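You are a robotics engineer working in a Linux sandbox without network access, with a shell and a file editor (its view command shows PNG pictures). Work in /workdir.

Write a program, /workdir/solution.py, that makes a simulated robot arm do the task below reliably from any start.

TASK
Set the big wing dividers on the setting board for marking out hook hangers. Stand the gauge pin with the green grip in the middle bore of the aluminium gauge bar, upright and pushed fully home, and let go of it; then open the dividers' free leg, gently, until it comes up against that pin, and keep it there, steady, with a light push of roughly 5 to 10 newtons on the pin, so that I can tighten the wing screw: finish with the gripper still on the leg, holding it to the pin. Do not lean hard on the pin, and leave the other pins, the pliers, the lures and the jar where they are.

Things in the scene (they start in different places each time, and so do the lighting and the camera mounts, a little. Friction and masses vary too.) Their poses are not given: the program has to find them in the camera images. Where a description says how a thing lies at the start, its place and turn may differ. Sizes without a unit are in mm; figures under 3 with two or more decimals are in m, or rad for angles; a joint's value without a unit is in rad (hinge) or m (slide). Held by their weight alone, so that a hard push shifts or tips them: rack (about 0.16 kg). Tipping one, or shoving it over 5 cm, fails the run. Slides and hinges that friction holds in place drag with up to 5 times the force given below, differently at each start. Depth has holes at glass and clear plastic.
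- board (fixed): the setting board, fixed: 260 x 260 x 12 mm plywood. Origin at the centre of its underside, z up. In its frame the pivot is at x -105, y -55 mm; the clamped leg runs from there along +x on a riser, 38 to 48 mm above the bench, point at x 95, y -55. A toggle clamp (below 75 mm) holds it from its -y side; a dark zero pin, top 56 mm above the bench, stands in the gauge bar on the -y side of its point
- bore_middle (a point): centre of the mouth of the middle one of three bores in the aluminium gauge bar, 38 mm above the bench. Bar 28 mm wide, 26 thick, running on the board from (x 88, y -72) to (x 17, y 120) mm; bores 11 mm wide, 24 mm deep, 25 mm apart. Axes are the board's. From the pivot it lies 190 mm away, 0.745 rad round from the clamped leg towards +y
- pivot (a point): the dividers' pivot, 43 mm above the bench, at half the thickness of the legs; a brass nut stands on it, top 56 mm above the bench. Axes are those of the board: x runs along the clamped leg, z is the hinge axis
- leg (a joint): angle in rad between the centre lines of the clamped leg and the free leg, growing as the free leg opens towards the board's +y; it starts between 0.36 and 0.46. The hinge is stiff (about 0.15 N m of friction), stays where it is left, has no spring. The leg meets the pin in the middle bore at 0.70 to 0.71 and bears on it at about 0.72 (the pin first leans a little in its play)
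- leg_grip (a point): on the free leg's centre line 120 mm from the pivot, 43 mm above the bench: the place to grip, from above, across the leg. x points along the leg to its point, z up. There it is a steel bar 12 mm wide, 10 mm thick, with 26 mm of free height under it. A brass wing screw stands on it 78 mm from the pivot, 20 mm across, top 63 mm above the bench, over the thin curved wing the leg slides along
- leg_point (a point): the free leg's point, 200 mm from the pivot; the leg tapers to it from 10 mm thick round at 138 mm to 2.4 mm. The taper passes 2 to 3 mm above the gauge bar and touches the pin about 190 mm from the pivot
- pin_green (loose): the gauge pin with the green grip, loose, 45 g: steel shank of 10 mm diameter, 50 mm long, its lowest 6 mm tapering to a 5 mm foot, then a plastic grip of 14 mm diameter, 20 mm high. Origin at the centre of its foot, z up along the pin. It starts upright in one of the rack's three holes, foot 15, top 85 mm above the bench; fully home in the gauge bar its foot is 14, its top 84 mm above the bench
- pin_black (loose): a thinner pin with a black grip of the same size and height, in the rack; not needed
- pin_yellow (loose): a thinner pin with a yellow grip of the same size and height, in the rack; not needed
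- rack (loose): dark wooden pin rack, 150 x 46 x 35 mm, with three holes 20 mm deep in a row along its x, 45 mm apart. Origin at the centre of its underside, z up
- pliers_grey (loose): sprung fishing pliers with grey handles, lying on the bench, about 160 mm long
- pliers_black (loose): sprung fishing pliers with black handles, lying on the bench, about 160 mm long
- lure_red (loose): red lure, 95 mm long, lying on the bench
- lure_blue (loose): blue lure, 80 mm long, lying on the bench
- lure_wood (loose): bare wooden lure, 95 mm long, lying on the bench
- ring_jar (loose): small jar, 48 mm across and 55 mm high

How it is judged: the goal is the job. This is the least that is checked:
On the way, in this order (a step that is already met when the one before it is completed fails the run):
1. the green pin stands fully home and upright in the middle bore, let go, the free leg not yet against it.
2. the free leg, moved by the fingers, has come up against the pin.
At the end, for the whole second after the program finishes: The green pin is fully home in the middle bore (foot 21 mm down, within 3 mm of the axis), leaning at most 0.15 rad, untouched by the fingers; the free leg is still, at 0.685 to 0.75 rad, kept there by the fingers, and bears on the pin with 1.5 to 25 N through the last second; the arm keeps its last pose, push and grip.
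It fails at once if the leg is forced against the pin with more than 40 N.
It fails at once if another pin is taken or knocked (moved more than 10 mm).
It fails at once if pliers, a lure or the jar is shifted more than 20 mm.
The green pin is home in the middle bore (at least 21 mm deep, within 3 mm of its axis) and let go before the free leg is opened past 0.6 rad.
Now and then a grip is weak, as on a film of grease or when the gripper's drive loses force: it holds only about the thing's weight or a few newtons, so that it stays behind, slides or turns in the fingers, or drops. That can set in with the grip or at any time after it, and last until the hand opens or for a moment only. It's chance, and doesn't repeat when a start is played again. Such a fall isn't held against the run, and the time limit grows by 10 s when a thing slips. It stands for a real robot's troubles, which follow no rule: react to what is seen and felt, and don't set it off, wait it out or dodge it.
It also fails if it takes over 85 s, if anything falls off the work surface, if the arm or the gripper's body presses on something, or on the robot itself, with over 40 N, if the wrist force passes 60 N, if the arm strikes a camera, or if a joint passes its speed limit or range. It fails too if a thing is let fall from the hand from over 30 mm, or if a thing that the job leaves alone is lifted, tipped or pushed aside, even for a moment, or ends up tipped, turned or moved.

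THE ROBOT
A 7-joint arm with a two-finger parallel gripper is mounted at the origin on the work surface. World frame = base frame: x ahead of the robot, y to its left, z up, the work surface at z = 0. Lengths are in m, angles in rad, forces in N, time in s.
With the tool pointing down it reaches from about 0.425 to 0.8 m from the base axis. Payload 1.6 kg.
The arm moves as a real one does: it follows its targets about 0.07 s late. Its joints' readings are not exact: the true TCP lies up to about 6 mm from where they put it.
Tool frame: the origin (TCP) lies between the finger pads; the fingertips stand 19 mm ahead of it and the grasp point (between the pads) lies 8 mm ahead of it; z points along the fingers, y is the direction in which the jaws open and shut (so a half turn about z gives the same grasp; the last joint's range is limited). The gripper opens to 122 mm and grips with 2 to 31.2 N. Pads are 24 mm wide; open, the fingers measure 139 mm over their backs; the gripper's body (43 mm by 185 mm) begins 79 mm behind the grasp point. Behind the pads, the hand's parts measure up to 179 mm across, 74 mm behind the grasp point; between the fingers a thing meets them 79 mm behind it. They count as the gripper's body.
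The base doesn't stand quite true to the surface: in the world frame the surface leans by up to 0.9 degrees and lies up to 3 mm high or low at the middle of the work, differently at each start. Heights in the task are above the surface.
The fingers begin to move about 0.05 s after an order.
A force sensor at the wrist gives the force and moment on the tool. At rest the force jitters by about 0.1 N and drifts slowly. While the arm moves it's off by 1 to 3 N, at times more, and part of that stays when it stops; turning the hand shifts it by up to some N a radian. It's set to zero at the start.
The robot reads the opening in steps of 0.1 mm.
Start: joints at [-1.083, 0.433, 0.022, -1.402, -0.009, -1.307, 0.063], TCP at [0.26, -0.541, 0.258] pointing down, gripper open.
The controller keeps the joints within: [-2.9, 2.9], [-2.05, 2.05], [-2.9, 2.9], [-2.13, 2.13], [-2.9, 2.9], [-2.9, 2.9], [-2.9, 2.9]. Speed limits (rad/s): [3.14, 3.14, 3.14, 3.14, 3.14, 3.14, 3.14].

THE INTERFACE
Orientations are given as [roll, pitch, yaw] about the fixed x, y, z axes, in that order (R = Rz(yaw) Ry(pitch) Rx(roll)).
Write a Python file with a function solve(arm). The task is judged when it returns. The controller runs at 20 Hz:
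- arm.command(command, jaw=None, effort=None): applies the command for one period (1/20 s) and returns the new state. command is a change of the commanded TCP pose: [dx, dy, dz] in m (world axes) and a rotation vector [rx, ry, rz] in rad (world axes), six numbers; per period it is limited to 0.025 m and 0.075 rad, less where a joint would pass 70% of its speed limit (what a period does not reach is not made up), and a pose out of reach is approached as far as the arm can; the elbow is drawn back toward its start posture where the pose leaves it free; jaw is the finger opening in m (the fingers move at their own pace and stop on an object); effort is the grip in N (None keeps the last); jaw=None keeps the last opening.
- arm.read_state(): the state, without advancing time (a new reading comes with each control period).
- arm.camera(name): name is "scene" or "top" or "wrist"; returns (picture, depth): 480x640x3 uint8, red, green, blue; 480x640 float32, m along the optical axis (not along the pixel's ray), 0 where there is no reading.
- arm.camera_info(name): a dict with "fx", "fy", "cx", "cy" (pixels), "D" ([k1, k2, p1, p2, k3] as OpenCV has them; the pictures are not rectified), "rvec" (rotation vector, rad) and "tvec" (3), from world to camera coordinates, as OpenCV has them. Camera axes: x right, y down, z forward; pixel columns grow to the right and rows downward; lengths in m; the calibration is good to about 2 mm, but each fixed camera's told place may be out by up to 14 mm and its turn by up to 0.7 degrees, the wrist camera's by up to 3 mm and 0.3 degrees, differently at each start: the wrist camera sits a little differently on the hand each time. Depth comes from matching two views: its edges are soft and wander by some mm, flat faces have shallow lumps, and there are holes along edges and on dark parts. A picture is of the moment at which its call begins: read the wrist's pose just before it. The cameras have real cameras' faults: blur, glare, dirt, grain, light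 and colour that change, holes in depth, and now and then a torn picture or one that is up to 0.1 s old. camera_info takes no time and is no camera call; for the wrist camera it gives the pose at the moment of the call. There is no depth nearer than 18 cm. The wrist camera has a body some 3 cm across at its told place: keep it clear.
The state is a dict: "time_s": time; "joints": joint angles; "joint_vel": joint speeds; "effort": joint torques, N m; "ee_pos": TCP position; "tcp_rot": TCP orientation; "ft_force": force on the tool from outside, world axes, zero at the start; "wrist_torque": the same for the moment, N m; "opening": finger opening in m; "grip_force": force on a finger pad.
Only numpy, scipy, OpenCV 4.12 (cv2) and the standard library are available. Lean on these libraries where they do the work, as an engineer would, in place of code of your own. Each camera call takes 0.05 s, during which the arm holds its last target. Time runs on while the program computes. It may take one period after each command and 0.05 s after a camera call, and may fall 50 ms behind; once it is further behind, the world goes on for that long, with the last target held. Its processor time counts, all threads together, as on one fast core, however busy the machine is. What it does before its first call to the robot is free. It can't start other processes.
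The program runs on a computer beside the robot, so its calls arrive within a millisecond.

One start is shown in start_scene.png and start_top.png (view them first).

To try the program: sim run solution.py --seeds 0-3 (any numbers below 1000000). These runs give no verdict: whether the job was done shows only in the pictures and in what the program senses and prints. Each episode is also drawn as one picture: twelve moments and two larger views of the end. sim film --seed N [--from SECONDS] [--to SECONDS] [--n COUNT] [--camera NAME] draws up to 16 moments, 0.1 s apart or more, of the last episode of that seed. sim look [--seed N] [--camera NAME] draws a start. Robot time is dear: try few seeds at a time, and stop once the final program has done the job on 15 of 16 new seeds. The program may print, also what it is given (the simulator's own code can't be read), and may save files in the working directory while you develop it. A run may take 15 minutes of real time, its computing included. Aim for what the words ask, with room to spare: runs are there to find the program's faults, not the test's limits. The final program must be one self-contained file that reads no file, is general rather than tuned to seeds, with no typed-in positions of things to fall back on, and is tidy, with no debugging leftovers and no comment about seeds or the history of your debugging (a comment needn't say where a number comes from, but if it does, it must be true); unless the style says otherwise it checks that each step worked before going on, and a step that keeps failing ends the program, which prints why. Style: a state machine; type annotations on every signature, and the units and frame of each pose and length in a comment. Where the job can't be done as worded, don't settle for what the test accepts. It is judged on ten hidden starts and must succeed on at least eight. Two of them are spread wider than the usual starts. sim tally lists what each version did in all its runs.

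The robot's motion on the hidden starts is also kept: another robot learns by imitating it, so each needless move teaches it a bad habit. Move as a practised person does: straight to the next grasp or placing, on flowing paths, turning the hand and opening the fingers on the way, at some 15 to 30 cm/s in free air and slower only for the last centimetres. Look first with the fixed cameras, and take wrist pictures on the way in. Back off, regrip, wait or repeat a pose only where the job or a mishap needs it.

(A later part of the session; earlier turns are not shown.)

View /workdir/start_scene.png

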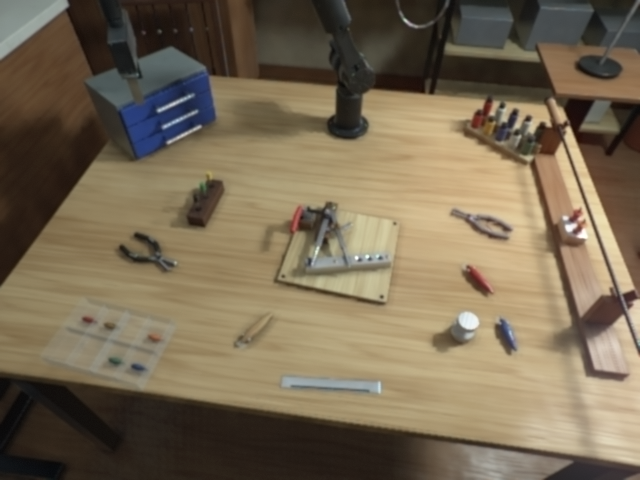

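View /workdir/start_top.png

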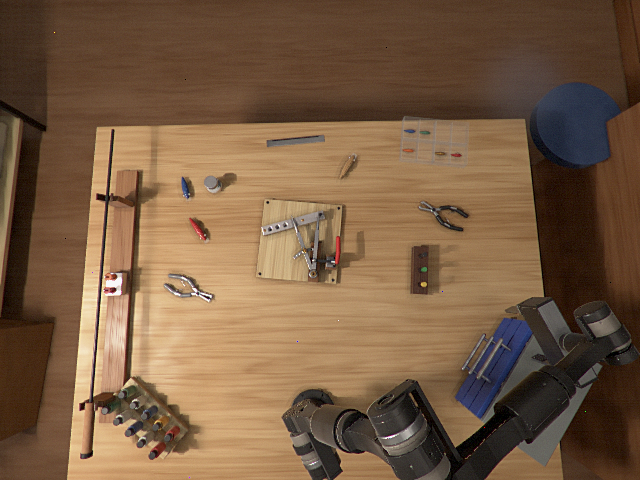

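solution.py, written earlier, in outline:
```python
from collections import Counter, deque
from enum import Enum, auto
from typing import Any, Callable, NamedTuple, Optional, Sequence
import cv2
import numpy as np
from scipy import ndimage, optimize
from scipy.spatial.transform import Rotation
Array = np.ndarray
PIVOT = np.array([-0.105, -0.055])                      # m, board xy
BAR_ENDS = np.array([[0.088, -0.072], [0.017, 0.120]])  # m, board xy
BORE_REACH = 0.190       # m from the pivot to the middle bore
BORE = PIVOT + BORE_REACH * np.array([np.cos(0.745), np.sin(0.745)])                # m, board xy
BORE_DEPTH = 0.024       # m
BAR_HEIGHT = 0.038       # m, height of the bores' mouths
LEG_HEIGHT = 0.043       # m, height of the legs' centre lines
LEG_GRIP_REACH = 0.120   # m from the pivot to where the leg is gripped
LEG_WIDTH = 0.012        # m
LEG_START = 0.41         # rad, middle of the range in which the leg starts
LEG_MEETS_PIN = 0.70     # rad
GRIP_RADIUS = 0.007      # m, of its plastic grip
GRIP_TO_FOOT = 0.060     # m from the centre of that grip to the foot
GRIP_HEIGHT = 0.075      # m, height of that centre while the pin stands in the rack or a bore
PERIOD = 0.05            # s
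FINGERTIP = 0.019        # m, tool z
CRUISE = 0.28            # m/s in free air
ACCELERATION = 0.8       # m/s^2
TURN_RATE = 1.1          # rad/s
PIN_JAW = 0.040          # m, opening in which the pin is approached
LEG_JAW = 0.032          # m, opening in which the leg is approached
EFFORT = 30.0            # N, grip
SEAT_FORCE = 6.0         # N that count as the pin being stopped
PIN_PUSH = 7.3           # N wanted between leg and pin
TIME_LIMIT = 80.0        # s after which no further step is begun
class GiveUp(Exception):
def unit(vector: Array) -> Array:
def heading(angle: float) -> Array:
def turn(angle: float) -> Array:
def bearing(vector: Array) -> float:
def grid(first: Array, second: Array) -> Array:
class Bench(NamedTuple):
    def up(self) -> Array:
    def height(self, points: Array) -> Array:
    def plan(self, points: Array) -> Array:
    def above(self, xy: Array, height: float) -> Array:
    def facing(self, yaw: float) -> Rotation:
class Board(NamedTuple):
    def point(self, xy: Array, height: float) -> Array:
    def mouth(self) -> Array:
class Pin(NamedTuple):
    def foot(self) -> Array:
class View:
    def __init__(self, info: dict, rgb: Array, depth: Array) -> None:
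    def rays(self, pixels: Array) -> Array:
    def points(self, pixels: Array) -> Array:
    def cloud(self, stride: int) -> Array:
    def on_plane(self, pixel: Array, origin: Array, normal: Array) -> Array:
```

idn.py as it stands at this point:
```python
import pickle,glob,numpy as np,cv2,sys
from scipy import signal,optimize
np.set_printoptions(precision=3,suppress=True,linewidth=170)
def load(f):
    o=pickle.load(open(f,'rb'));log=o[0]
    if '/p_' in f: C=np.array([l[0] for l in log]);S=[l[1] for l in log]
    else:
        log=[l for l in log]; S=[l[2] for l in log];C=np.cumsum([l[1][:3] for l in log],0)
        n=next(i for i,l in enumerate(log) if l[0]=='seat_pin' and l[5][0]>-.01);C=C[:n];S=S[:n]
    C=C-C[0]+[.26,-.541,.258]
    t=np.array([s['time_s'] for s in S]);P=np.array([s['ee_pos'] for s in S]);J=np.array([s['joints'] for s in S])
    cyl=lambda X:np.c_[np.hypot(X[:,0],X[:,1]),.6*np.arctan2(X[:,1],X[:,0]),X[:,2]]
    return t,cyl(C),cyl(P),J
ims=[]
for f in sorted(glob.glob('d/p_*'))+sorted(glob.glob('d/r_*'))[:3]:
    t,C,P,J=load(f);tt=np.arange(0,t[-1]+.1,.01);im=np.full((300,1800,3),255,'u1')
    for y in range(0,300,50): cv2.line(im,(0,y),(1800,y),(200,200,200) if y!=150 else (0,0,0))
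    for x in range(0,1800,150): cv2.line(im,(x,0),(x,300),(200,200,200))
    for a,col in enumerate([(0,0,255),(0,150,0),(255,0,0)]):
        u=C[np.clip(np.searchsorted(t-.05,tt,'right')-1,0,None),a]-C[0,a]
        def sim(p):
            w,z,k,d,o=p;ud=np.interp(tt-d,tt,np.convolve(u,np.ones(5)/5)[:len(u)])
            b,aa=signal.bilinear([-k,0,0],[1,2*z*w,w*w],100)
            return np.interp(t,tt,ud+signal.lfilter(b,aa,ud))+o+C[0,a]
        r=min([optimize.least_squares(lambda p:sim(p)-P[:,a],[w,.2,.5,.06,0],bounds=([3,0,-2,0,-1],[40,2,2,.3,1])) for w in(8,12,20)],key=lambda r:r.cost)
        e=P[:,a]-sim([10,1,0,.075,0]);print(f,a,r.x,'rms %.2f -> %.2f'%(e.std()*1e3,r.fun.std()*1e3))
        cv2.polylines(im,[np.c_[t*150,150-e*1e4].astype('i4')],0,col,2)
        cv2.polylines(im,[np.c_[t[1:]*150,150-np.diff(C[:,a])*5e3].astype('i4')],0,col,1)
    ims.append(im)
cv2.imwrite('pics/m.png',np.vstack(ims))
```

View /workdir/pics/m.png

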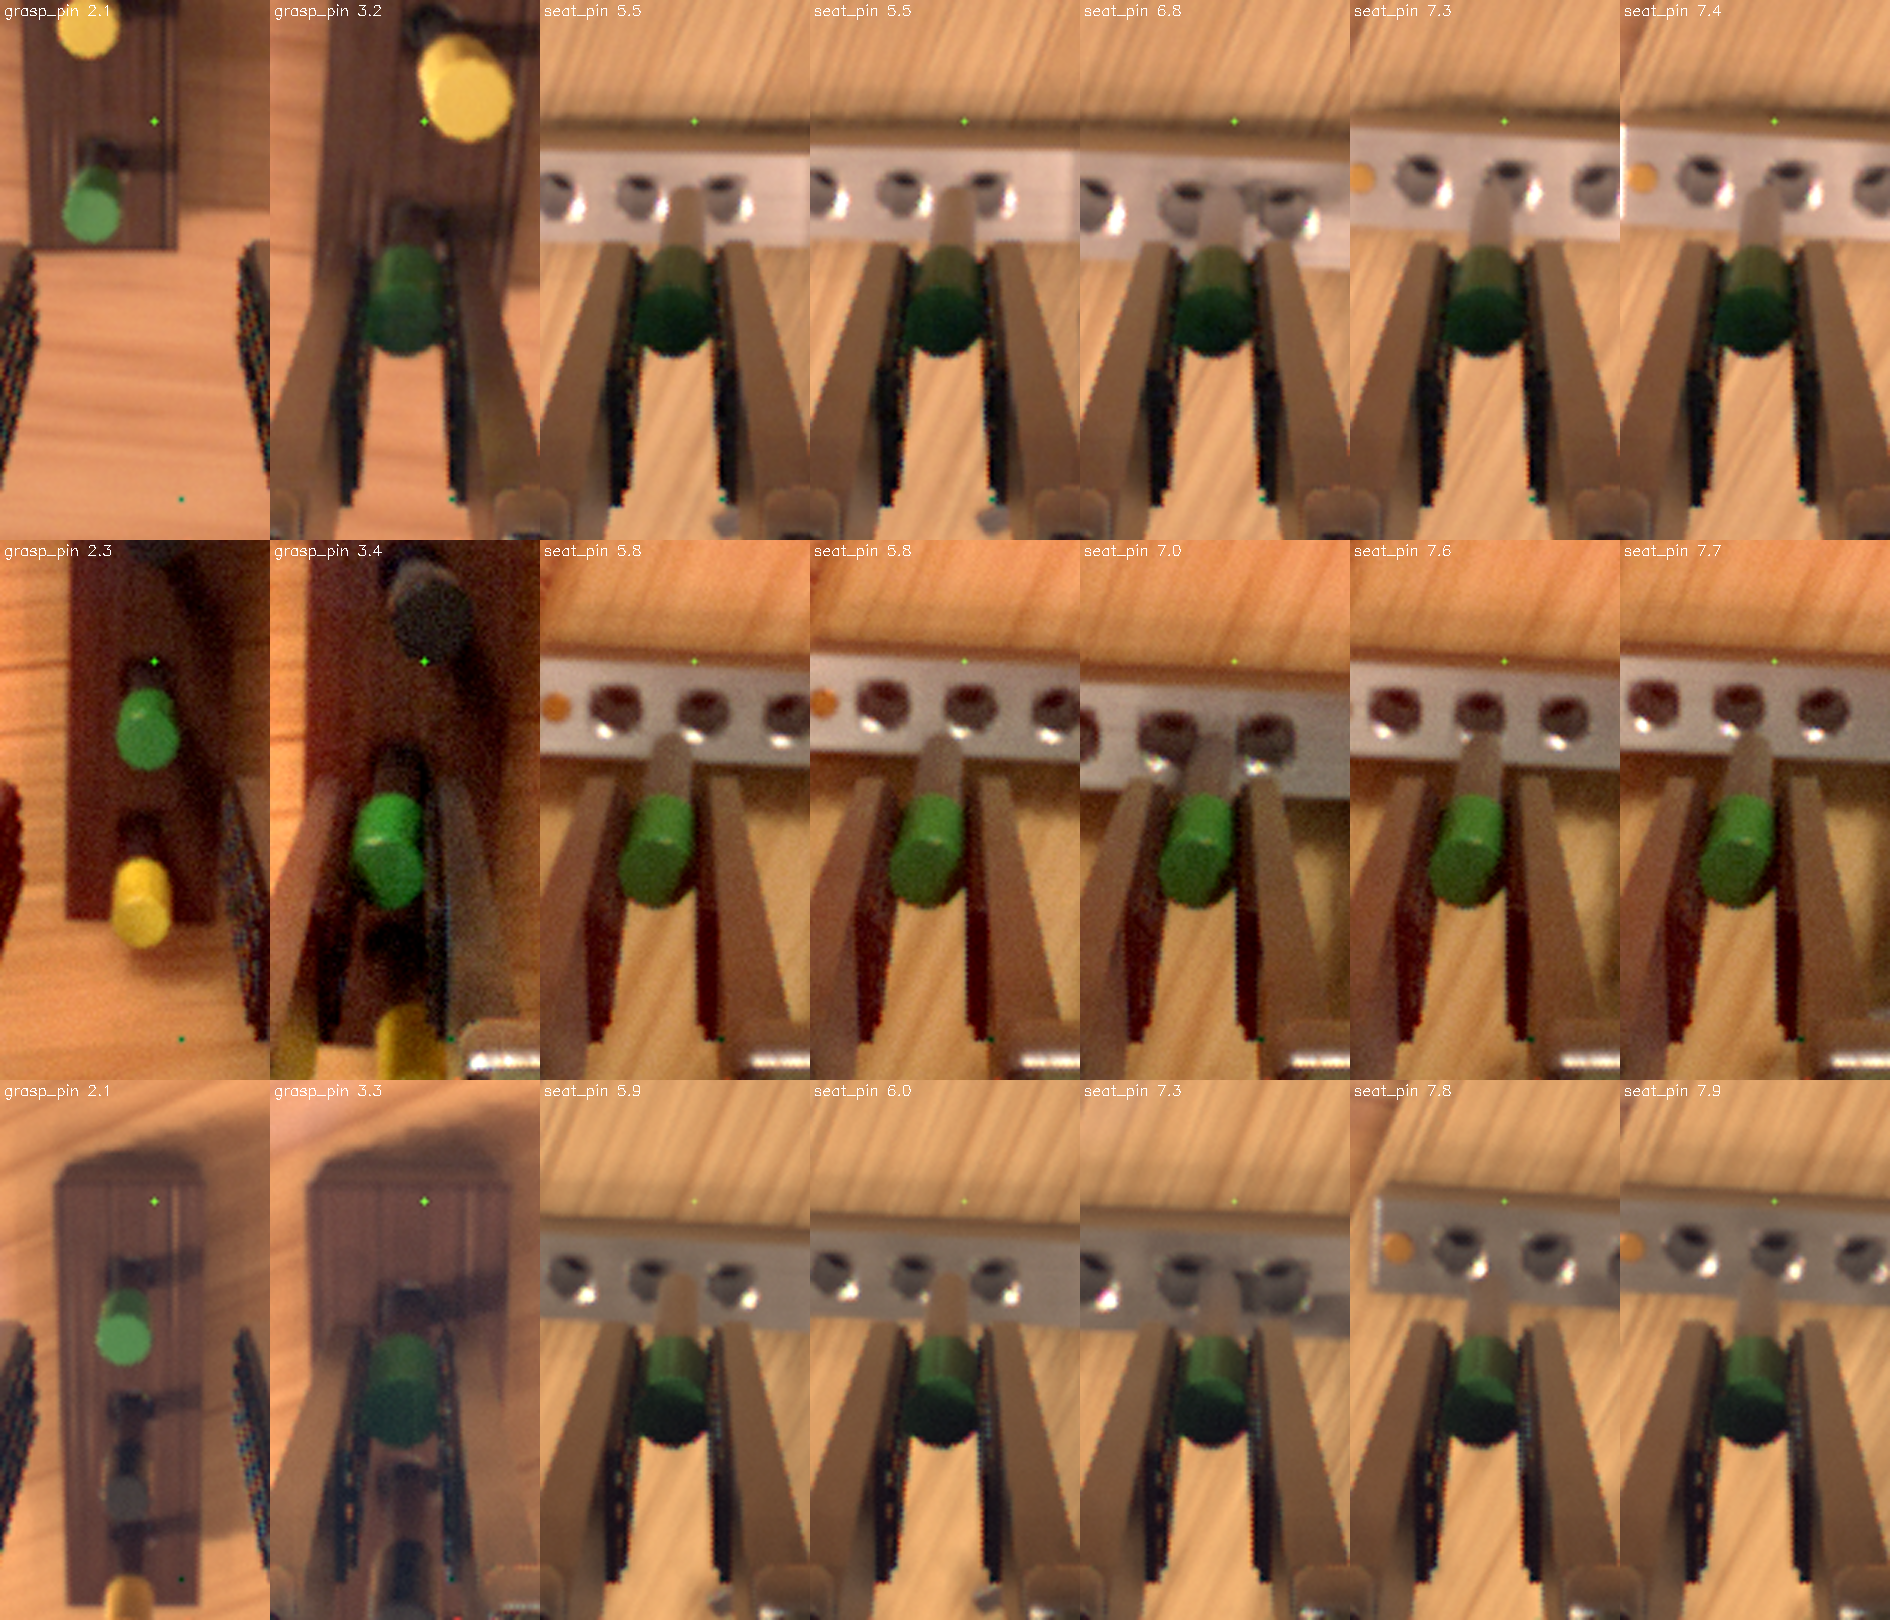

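```bash
cd /workdir; sed -i 's/sim(\[10,1,0,.075,0\])/sim([10,1,1e-6,.075,0])/' idn.py; python3 idn.py 2>&1 | grep -v Warn; python3 - <<'E'
import pickle,numpy as np
np.set_printoptions(precision=2,suppress=True,linewidth=200,floatmode='fixed',sign=' ')
for k in (35848,444500):
    log,_=pickle.load(open(f'/workdir/d/r_{k}.pkl','rb'))
    for l in [l for l in log if l[0] in('open_leg','press_leg','after')][::7]:
        s=l[2];print(l[0][:5],s['joints']*100,s['effort'],s['ft_force']-l[3][:3],s['wrist_torque']-l[3][3:])
E
```

View /workdir/pics/m.png

```text
d/p_320143.pkl 0 [23.843  0.005  0.819  0.102 -0.   ] rms 1.44 -> 1.06
d/p_320143.pkl 1 [10.627  0.211  0.993  0.065  0.   ] rms 3.34 -> 1.62
d/p_320143.pkl 2 [ 6.357  0.305 -0.071  0.108 -0.001] rms 2.98 -> 2.68
d/p_35848.pkl 0 [ 8.91   2.     0.635  0.062 -0.   ] rms 1.43 -> 1.29
d/p_35848.pkl 1 [11.488  0.203  0.811  0.07   0.   ] rms 3.16 -> 1.88
d/p_35848.pkl 2 [18.02   0.118  0.227  0.091 -0.   ] rms 2.43 -> 2.30
d/p_444500.pkl 0 [15.237  0.     0.202  0.092 -0.   ] rms 1.47 -> 1.24
d/p_444500.pkl 1 [10.597  0.211  0.719  0.069  0.001] rms 3.30 -> 2.14
d/p_444500.pkl 2 [18.108  0.095  0.231  0.096 -0.   ] rms 2.20 -> 1.96
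d/r_320143.pkl 0 [ 5.212  2.    -0.65   0.13   0.001] rms 2.34 -> 1.88
d/r_320143.pkl 1 [13.224  0.447  1.163  0.082  0.001] rms 5.20 -> 3.60
d/r_320143.pkl 2 [ 8.644  0.     0.015  0.094 -0.002] rms 3.24 -> 2.69
d/r_35848.pkl 0 [11.199  0.544  0.386  0.078 -0.001] rms 1.23 -> 1.00
d/r_35848.pkl 1 [15.057  0.412  0.886  0.087  0.001] rms 4.99 -> 3.75
d/r_35848.pkl 2 [11.011  0.375 -0.255  0.105 -0.001] rms 2.44 -> 1.32
d/r_444500.pkl 0 [37.378  0.359  1.559  0.09  -0.   ] rms 1.67 -> 1.48
d/r_444500.pkl 1 [15.691  0.485  1.505  0.075  0.001] rms 4.51 -> 3.26
d/r_444500.pkl 2 [ 8.127  0.192 -0.028  0.095 -0.001] rms 2.36 -> 1.83
open_ [  22.67   70.43    3.75 -151.22   -2.76  -94.20  -35.46] [  1.79 -23.92  -2.45   6.10   0.16  -0.71  -0.08] [ 0.96 -0.20 -1.98] [-0.01 -0.23  0.00]
open_ [  22.85   69.82    4.87 -152.33   -3.72  -93.74  -39.48] [  2.27 -31.89   0.56   3.46  -0.57  -0.78  -0.51] [ 4.64 -0.45 -3.13] [-0.01 -0.77 -0.39]
open_ [  23.53   68.30    7.21 -155.12   -5.65  -92.75  -48.64] [  3.31 -33.06   1.15   3.88  -0.31  -0.84  -0.35] [ 4.14 -1.74 -4.73] [-0.07 -0.90 -0.26]
open_ [  24.23   67.08    8.31 -157.44   -6.50  -91.61  -55.67] [  3.27 -32.41   1.38   3.89  -0.31  -0.76  -0.36] [ 3.84 -1.41 -4.28] [-0.06 -0.82 -0.24]
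open_ [  24.71   66.66    8.46 -158.28   -6.62  -91.27  -58.73] [  4.48 -30.17   1.58   4.01   0.75  -0.13  -0.37] [ 2.43 -3.37 -1.07] [-0.43 -0.50 -0.27]
open_ [  25.03   66.45    8.19 -158.70   -6.37  -90.78  -60.08] [  6.07 -29.77   1.08   3.62   1.27  -0.19  -0.54] [ 3.36 -5.11 -0.66] [-0.84 -0.64 -0.42]
press [  25.41   66.29    7.69 -159.01   -6.09  -90.21  -61.08] [  6.68 -30.24   1.33   3.01   1.33  -0.61  -0.76] [ 5.85 -5.25 -1.68] [-0.90 -0.90 -0.62]
press [  25.84   66.26    7.11 -159.13   -5.70  -89.88  -61.94] [  7.00 -30.36   1.48   2.65   1.38  -0.82  -0.87] [ 6.70 -5.18 -2.27] [-0.93 -1.05 -0.72]
press [  26.25   66.26    6.51 -159.18   -5.29  -89.65  -62.65] [  7.22 -30.13   1.56   2.43   1.42  -0.96  -0.92] [ 7.40 -5.45 -2.27] [-0.96 -1.13 -0.77]
press [  26.64   66.27    5.94 -159.21   -4.90  -89.45  -63.40] [  7.34 -29.37   1.60   2.39   1.47  -1.05  -0.92] [ 7.94 -5.44 -2.80] [-0.98 -1.21 -0.76]
press [  27.00   66.27    5.42 -159.24   -4.52  -89.26  -63.90] [  7.48 -28.25   1.62   2.35   1.49  -1.13  -0.96] [ 8.26 -5.49 -3.23] [-1.00 -1.26 -0.80]
press [  27.33   66.28    4.93 -159.26   -4.15  -89.08  -64.32] [  7.57 -26.70   1.63   2.40   1.50  -1.15  -0.98] [ 8.66 -5.46 -3.66] [-1.01 -1.26 -0.81]
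after [  27.63   66.30    4.48 -159.27   -3.82  -88.95  -64.78] [  7.58 -26.00   1.56   2.90   1.53  -1.31  -0.94] [ 9.19 -5.42 -4.82] [-1.00 -1.38 -0.78]
after [  27.90   66.31    4.08 -159.26   -3.50  -88.84  -65.05] [  7.62 -25.32   1.51   3.37   1.54  -1.49  -0.93] [ 9.96 -5.27 -5.73] [-0.98 -1.49 -0.77]
after [  28.12   66.33    3.74 -159.26   -3.23  -88.75  -65.28] [  7.66 -24.70   1.45   3.78   1.55  -1.64  -0.92] [10.56 -5.18 -6.63] [-0.97 -1.58 -0.78]
open_ [  31.30   54.27   -1.00 -182.10    1.92  -77.81    6.92] [ -2.28 -18.35  -3.02   5.09  -0.02  -0.41  -0.00] [ 0.09  0.58 -0.79] [ 0.11 -0.03  0.00]
open_ [  30.94   54.16    0.15 -182.19    1.14  -77.97    4.77] [  1.79 -25.08   0.13   3.54  -1.48  -0.03  -0.76] [-0.42  1.67  1.76] [ 0.33  0.07 -0.63]
open_ [  32.31   53.47    2.78 -183.13   -0.97  -77.50   -4.51] [  1.58 -27.60   0.09   3.71  -1.12  -0.21  -0.54] [ 2.10  1.17 -3.18] [ 0.21 -0.28 -0.43]
open_ [  33.30   53.03    4.13 -183.82   -2.01  -77.27  -10.48] [  1.78 -27.59   0.35   3.91  -0.90  -0.12  -0.43] [ 1.30  0.22 -3.28] [ 0.10 -0.27 -0.32]
open_ [  33.83   52.95    4.16 -183.98   -1.98  -77.20  -12.65] [  1.79 -26.49  -0.95   4.08  -0.14   0.23  -0.51] [-0.13  0.22 -1.34] [ 0.06 -0.03 -0.38]
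open_ [  34.45   52.93    3.64 -184.05   -1.69  -77.00  -13.97] [  2.84 -25.76  -1.06   4.13  -0.06   0.28  -0.71] [ 0.28 -0.80 -1.33] [-0.17 -0.08 -0.57]
press [  35.25   52.95    2.89 -184.10   -1.60  -76.77  -15.15] [  4.69 -25.00  -0.06   3.82   0.24  -0.06  -0.96] [ 2.87 -3.27 -2.88] [-0.49 -0.43 -0.80]
press [  35.78   52.97    2.40 -184.12   -1.60  -76.63  -15.80] [  5.50 -22.32   0.59   4.05   0.37  -0.10  -1.06] [ 3.55 -4.04 -4.24] [-0.65 -0.50 -0.89]
press [  36.30   53.00    1.80 -184.16   -1.39  -76.44  -16.58] [  5.64 -18.75   0.63   4.23   0.37  -0.02  -1.05] [ 3.54 -4.46 -5.23] [-0.71 -0.44 -0.89]
press [  36.75   53.00    1.23 -184.22   -1.04  -76.16  -17.12] [  5.81 -14.78   0.72   4.54   0.37   0.09  -1.08] [ 3.65 -4.74 -5.34] [-0.75 -0.36 -0.92]
press [  37.20   53.05    0.71 -184.22   -0.85  -76.03  -17.78] [  5.75 -13.40   0.79   4.43   0.40   0.30  -1.07] [ 2.58 -4.96 -2.83] [-0.78 -0.20 -0.91]
press [  37.58   53.10    0.24 -184.20   -0.56  -75.93  -18.26] [  5.90 -13.00   0.91   4.42   0.44   0.28  -1.09] [ 2.83 -5.11 -1.89] [-0.81 -0.23 -0.93]
press [  37.91   53.14   -0.20 -184.18   -0.28  -75.83  -18.68] [  6.01 -12.82   0.98   4.65   0.48   0.25  -1.11] [ 3.13 -5.26 -1.39] [-0.83 -0.24 -0.95]
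after [  38.22   53.17   -0.59 -184.17   -0.04  -75.76  -19.24] [  6.04 -12.69   1.00   4.99   0.56   0.15  -1.07] [ 3.44 -5.28 -1.13] [-0.83 -0.34 -0.91]
after [  38.51   53.21   -0.97 -184.14    0.24  -75.68  -19.49] [  6.03 -12.50   0.96   5.41   0.58   0.02  -1.08] [ 4.00 -4.99 -0.76] [-0.81 -0.41 -0.91]
after [  38.75   53.25   -1.30 -184.12    0.48  -75.63  -19.72] [  6.02 -12.34   0.94   5.79   0.61  -0.09  -1.07] [ 4.43 -4.93 -0.53] [-0.78 -0.47 -0.91]
```

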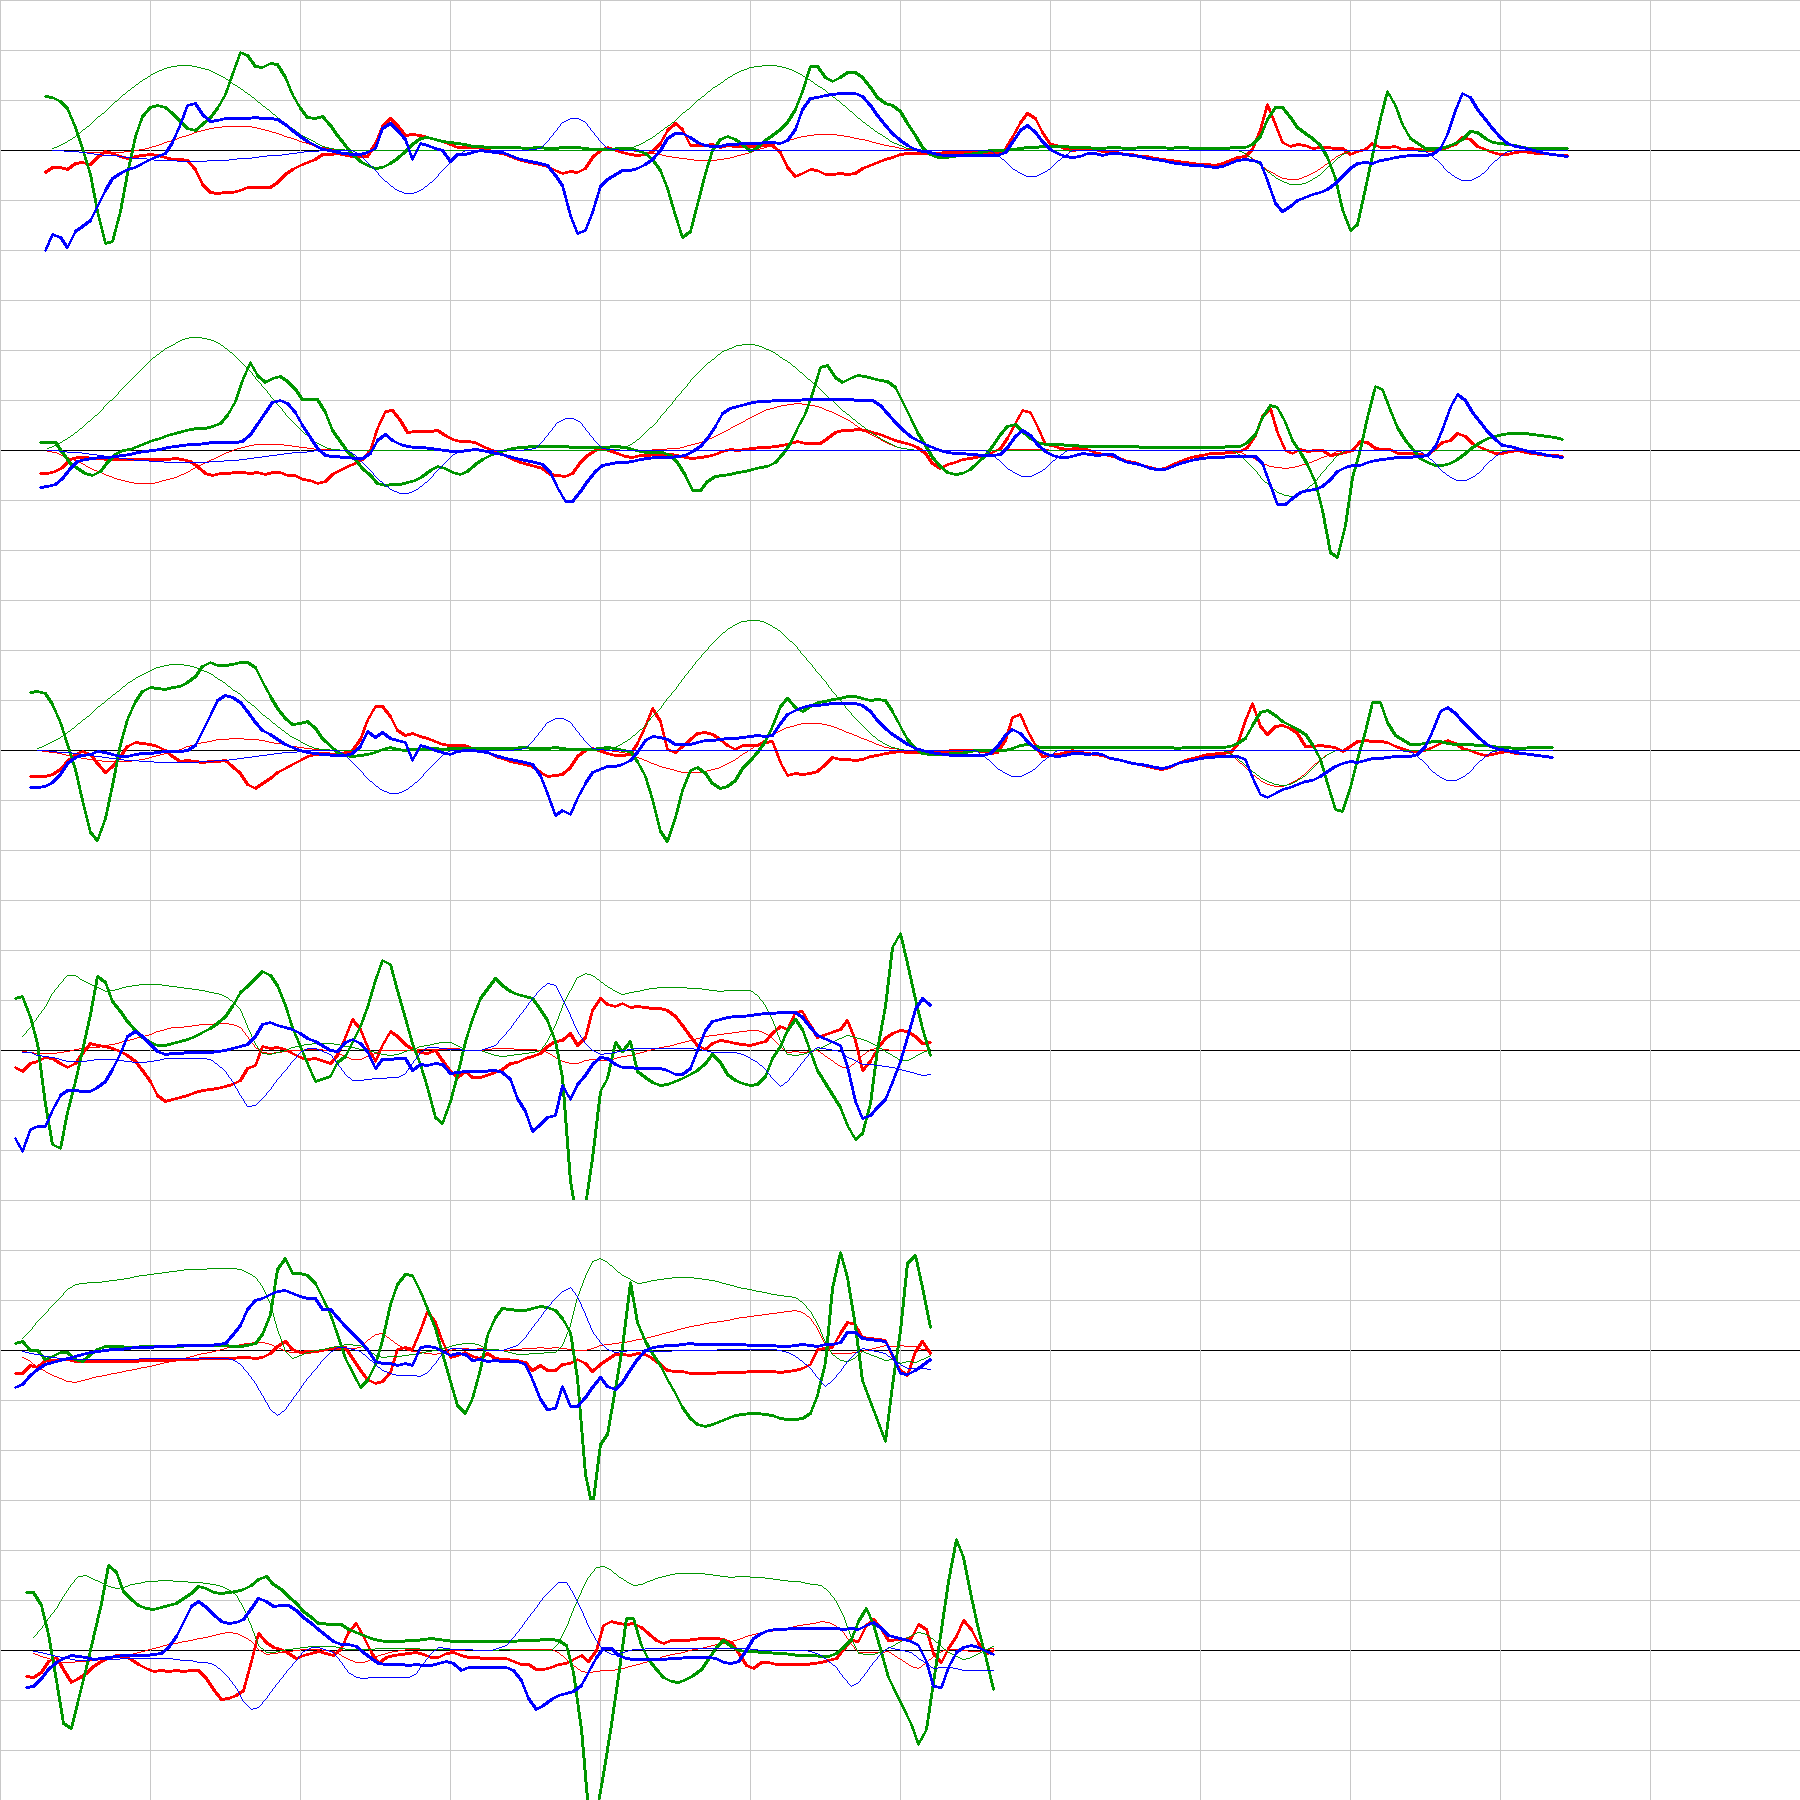

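```bash
cd /workdir; cat > v3.py <<'E'
from solution import *
import pickle,glob
np.set_printoptions(precision=4,suppress=True,linewidth=150)
cols=[]
for f in sorted(glob.glob('d/p_*')):
    log,pics,b,B,pin=pickle.load(open(f,'rb')); G=Board(None,B[:2],B[2],B[3]);col=[]
    for k in (3,5):
        v=View(*pics[k][1:]);m=measure_board(v,G);P=v.cloud(1);h=m.bench.height(P);xy=(m.bench.plan(P)-m.centre)@turn(m.yaw)-PIVOT
        im=np.zeros((640,640,3),'u1');c=cv2.applyColorMap(np.clip(h/.07*255,0,255).astype('u1')[:,None],cv2.COLORMAP_TURBO)[:,0]
        px=lambda p:(int((.12-p[1])*4000),int((.21-p[0])*4000))
        for i in np.argsort(h):
            if abs(xy[i]).max()<.22: cv2.circle(im,px(xy[i]),2,c[i].tolist(),-1)
        for a in (0,m.leg): cv2.line(im,px((0,0)),px(.2*heading(a)),(255,255,255))
        for r in (.1,.12,.14): cv2.circle(im,px((0,0)),int(r*4000),(255,255,255))
        col.append(im)
    g=grid(.21-np.arange(640)/4000,.12-np.arange(640)/4000)+PIVOT
    r=v.brightness(m.point(g,.048));r=cv2.cvtColor(np.clip(r/np.median(r)*140,0,255).astype('u1'),cv2.COLOR_GRAY2BGR)
    for a in (0,m.leg): cv2.line(r,px((0,0)),px(.2*heading(a)),(0,0,255))
    cols.append(np.vstack(col+[r]))
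cv2.imwrite('pics/m.png',np.hstack(cols))
S=[l[1] for l in log[::5]]
J=np.array([s['joints'] for s in S]);P=np.array([s['ee_pos'] for s in S]);Z=Rotation.from_euler('xyz',[s['tcp_rot'] for s in S]).apply([0,0,1])
R2=Rotation.from_euler('ZYZ',J[:,:3]);u=R2.apply([0,0,1]);R4=R2*Rotation.from_euler('y',-J[:,3:4]);w=R4.apply([0,0,1])
A=np.stack([u*0+[0,0,1],u,w,Z,R2.apply([1,0,0]),R4.apply([1,0,0])],-1).reshape(-1,6);x=np.linalg.lstsq(A,P.ravel(),rcond=None)[0];print(x,(A@x-P.ravel()).std())
E
python3 v3.py
```

View /workdir/pics/m.png

View /workdir/pics/film_8_2.png

```text
[ 1.9345  0.7431  0.4249  2.2399 -0.1207  0.0563] 0.010275846725780866
```

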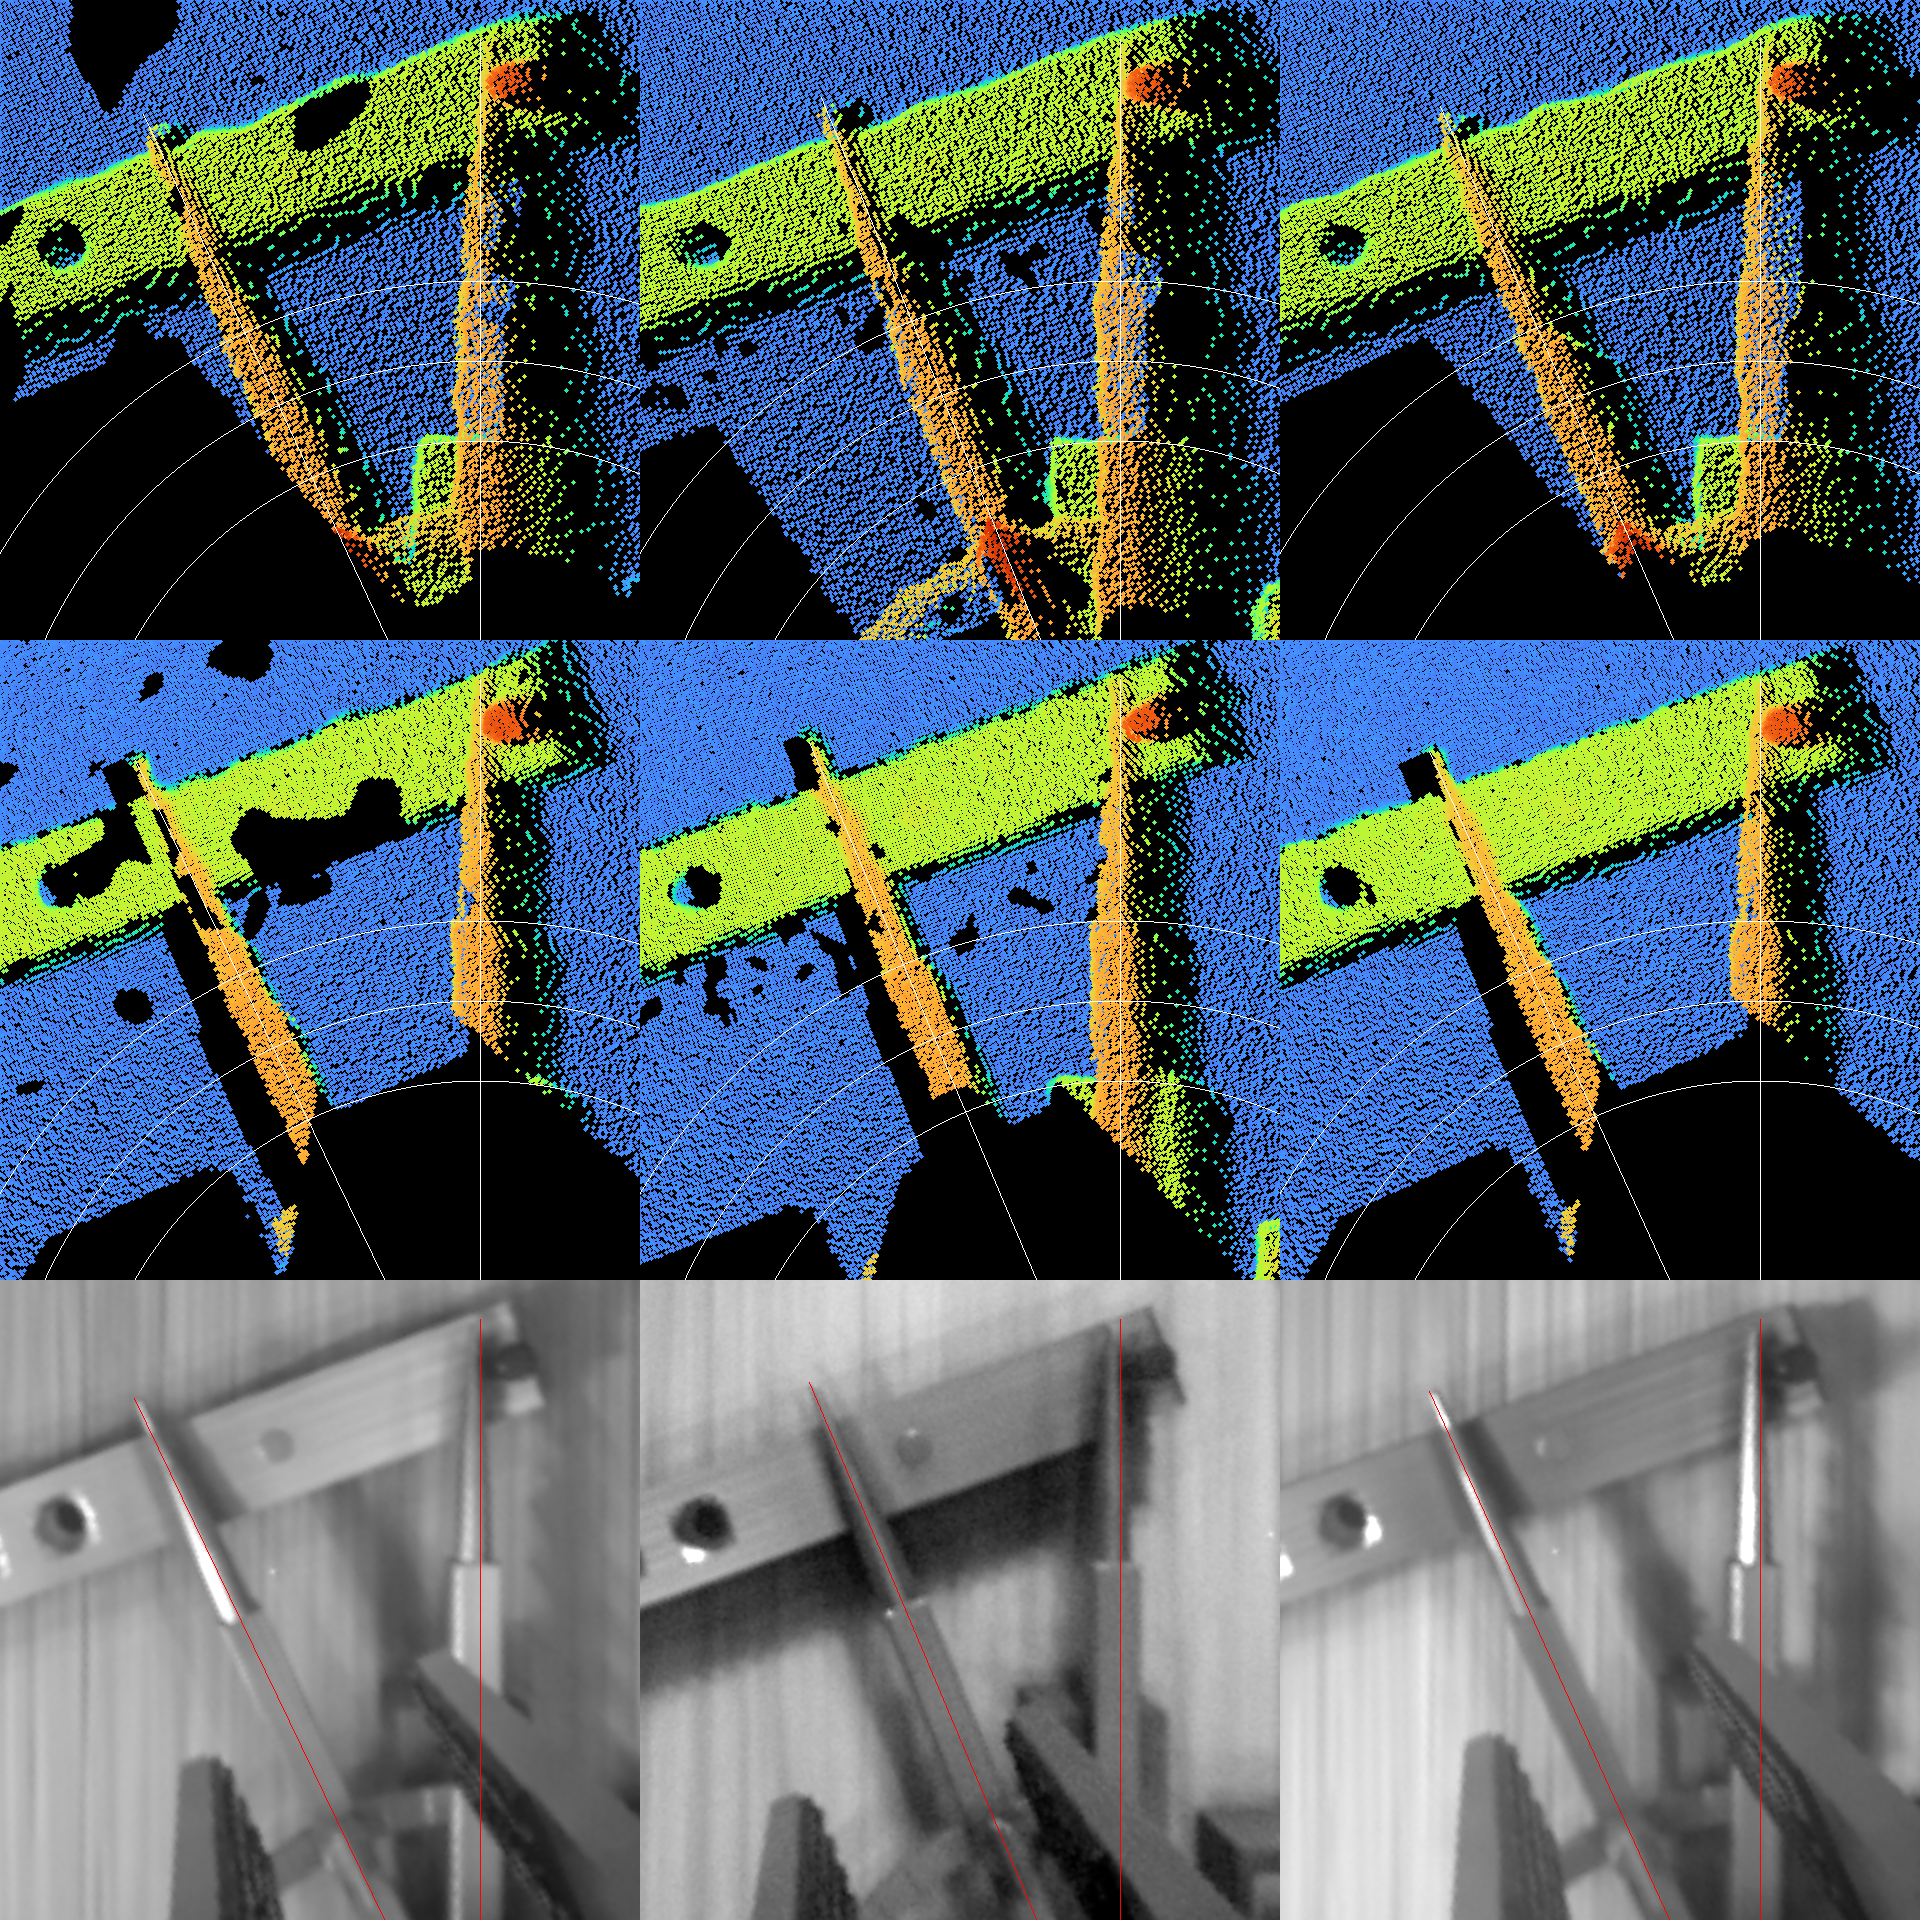

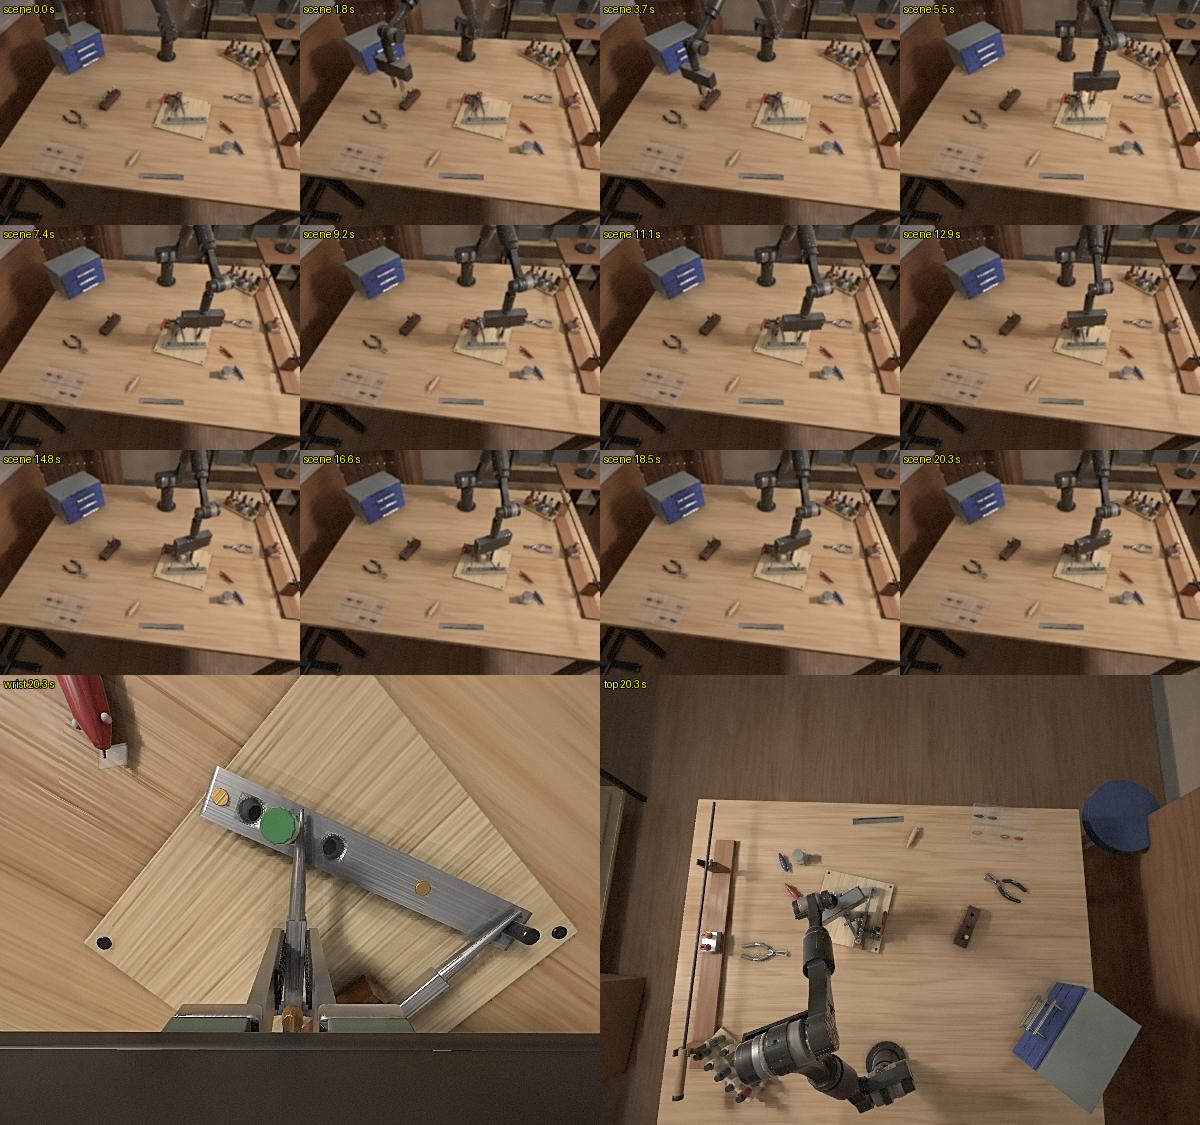

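```bash
cd /workdir; cat > k.py <<'E'
import pickle,glob,numpy as np,itertools
from scipy.spatial.transform import Rotation as R
np.set_printoptions(precision=4,suppress=True,linewidth=150)
S=[l[1] for f in glob.glob('d/p_*') for l in pickle.load(open(f,'rb'))[0]]
J=np.array([s['joints'] for s in S]);P=np.array([s['ee_pos'] for s in S]);T=R.from_euler('xyz',[s['tcp_rot'] for s in S])
res=[]
for sg in itertools.product([1,-1],repeat=3):
    sgn=[1,1,sg[0],-1,sg[1],-1,sg[2]];Q=R.identity(len(J));Ms=[Q.as_matrix()]
    for i,a in enumerate('zyzyzyz'): Q=Q*R.from_euler(a,sgn[i]*J[:,i:i+1]);Ms.append(Q.as_matrix())
    E=(Q.inv()*T).as_matrix();A=np.concatenate(Ms[1:],-1).reshape(-1,21);x=np.linalg.lstsq(A,P.ravel(),rcond=1e-7)[0]
    res.append((E.std(0).max(),sgn,E.mean(0),x.reshape(7,3),(A@x-P.ravel()).std()))
print(*min(res,key=lambda r:r[0]),sep='\n')
E
python3 k.py
```

```text
2.113605975113586e-16
[1, 1, 1, -1, 1, -1, 1]
[[-1. -0.  0.]
 [ 0. -1.  0.]
 [ 0.  0.  1.]]
[[-0.      0.0324  0.204 ]
 [ 0.      0.0324  0.2459]
 [-0.     -0.0315  0.2459]
 [ 0.     -0.0315  0.2026]
 [ 0.     -0.0173  0.2026]
 [ 0.     -0.0173  0.1433]
 [-0.      0.      0.1433]]
3.3727418162389432e-16
```

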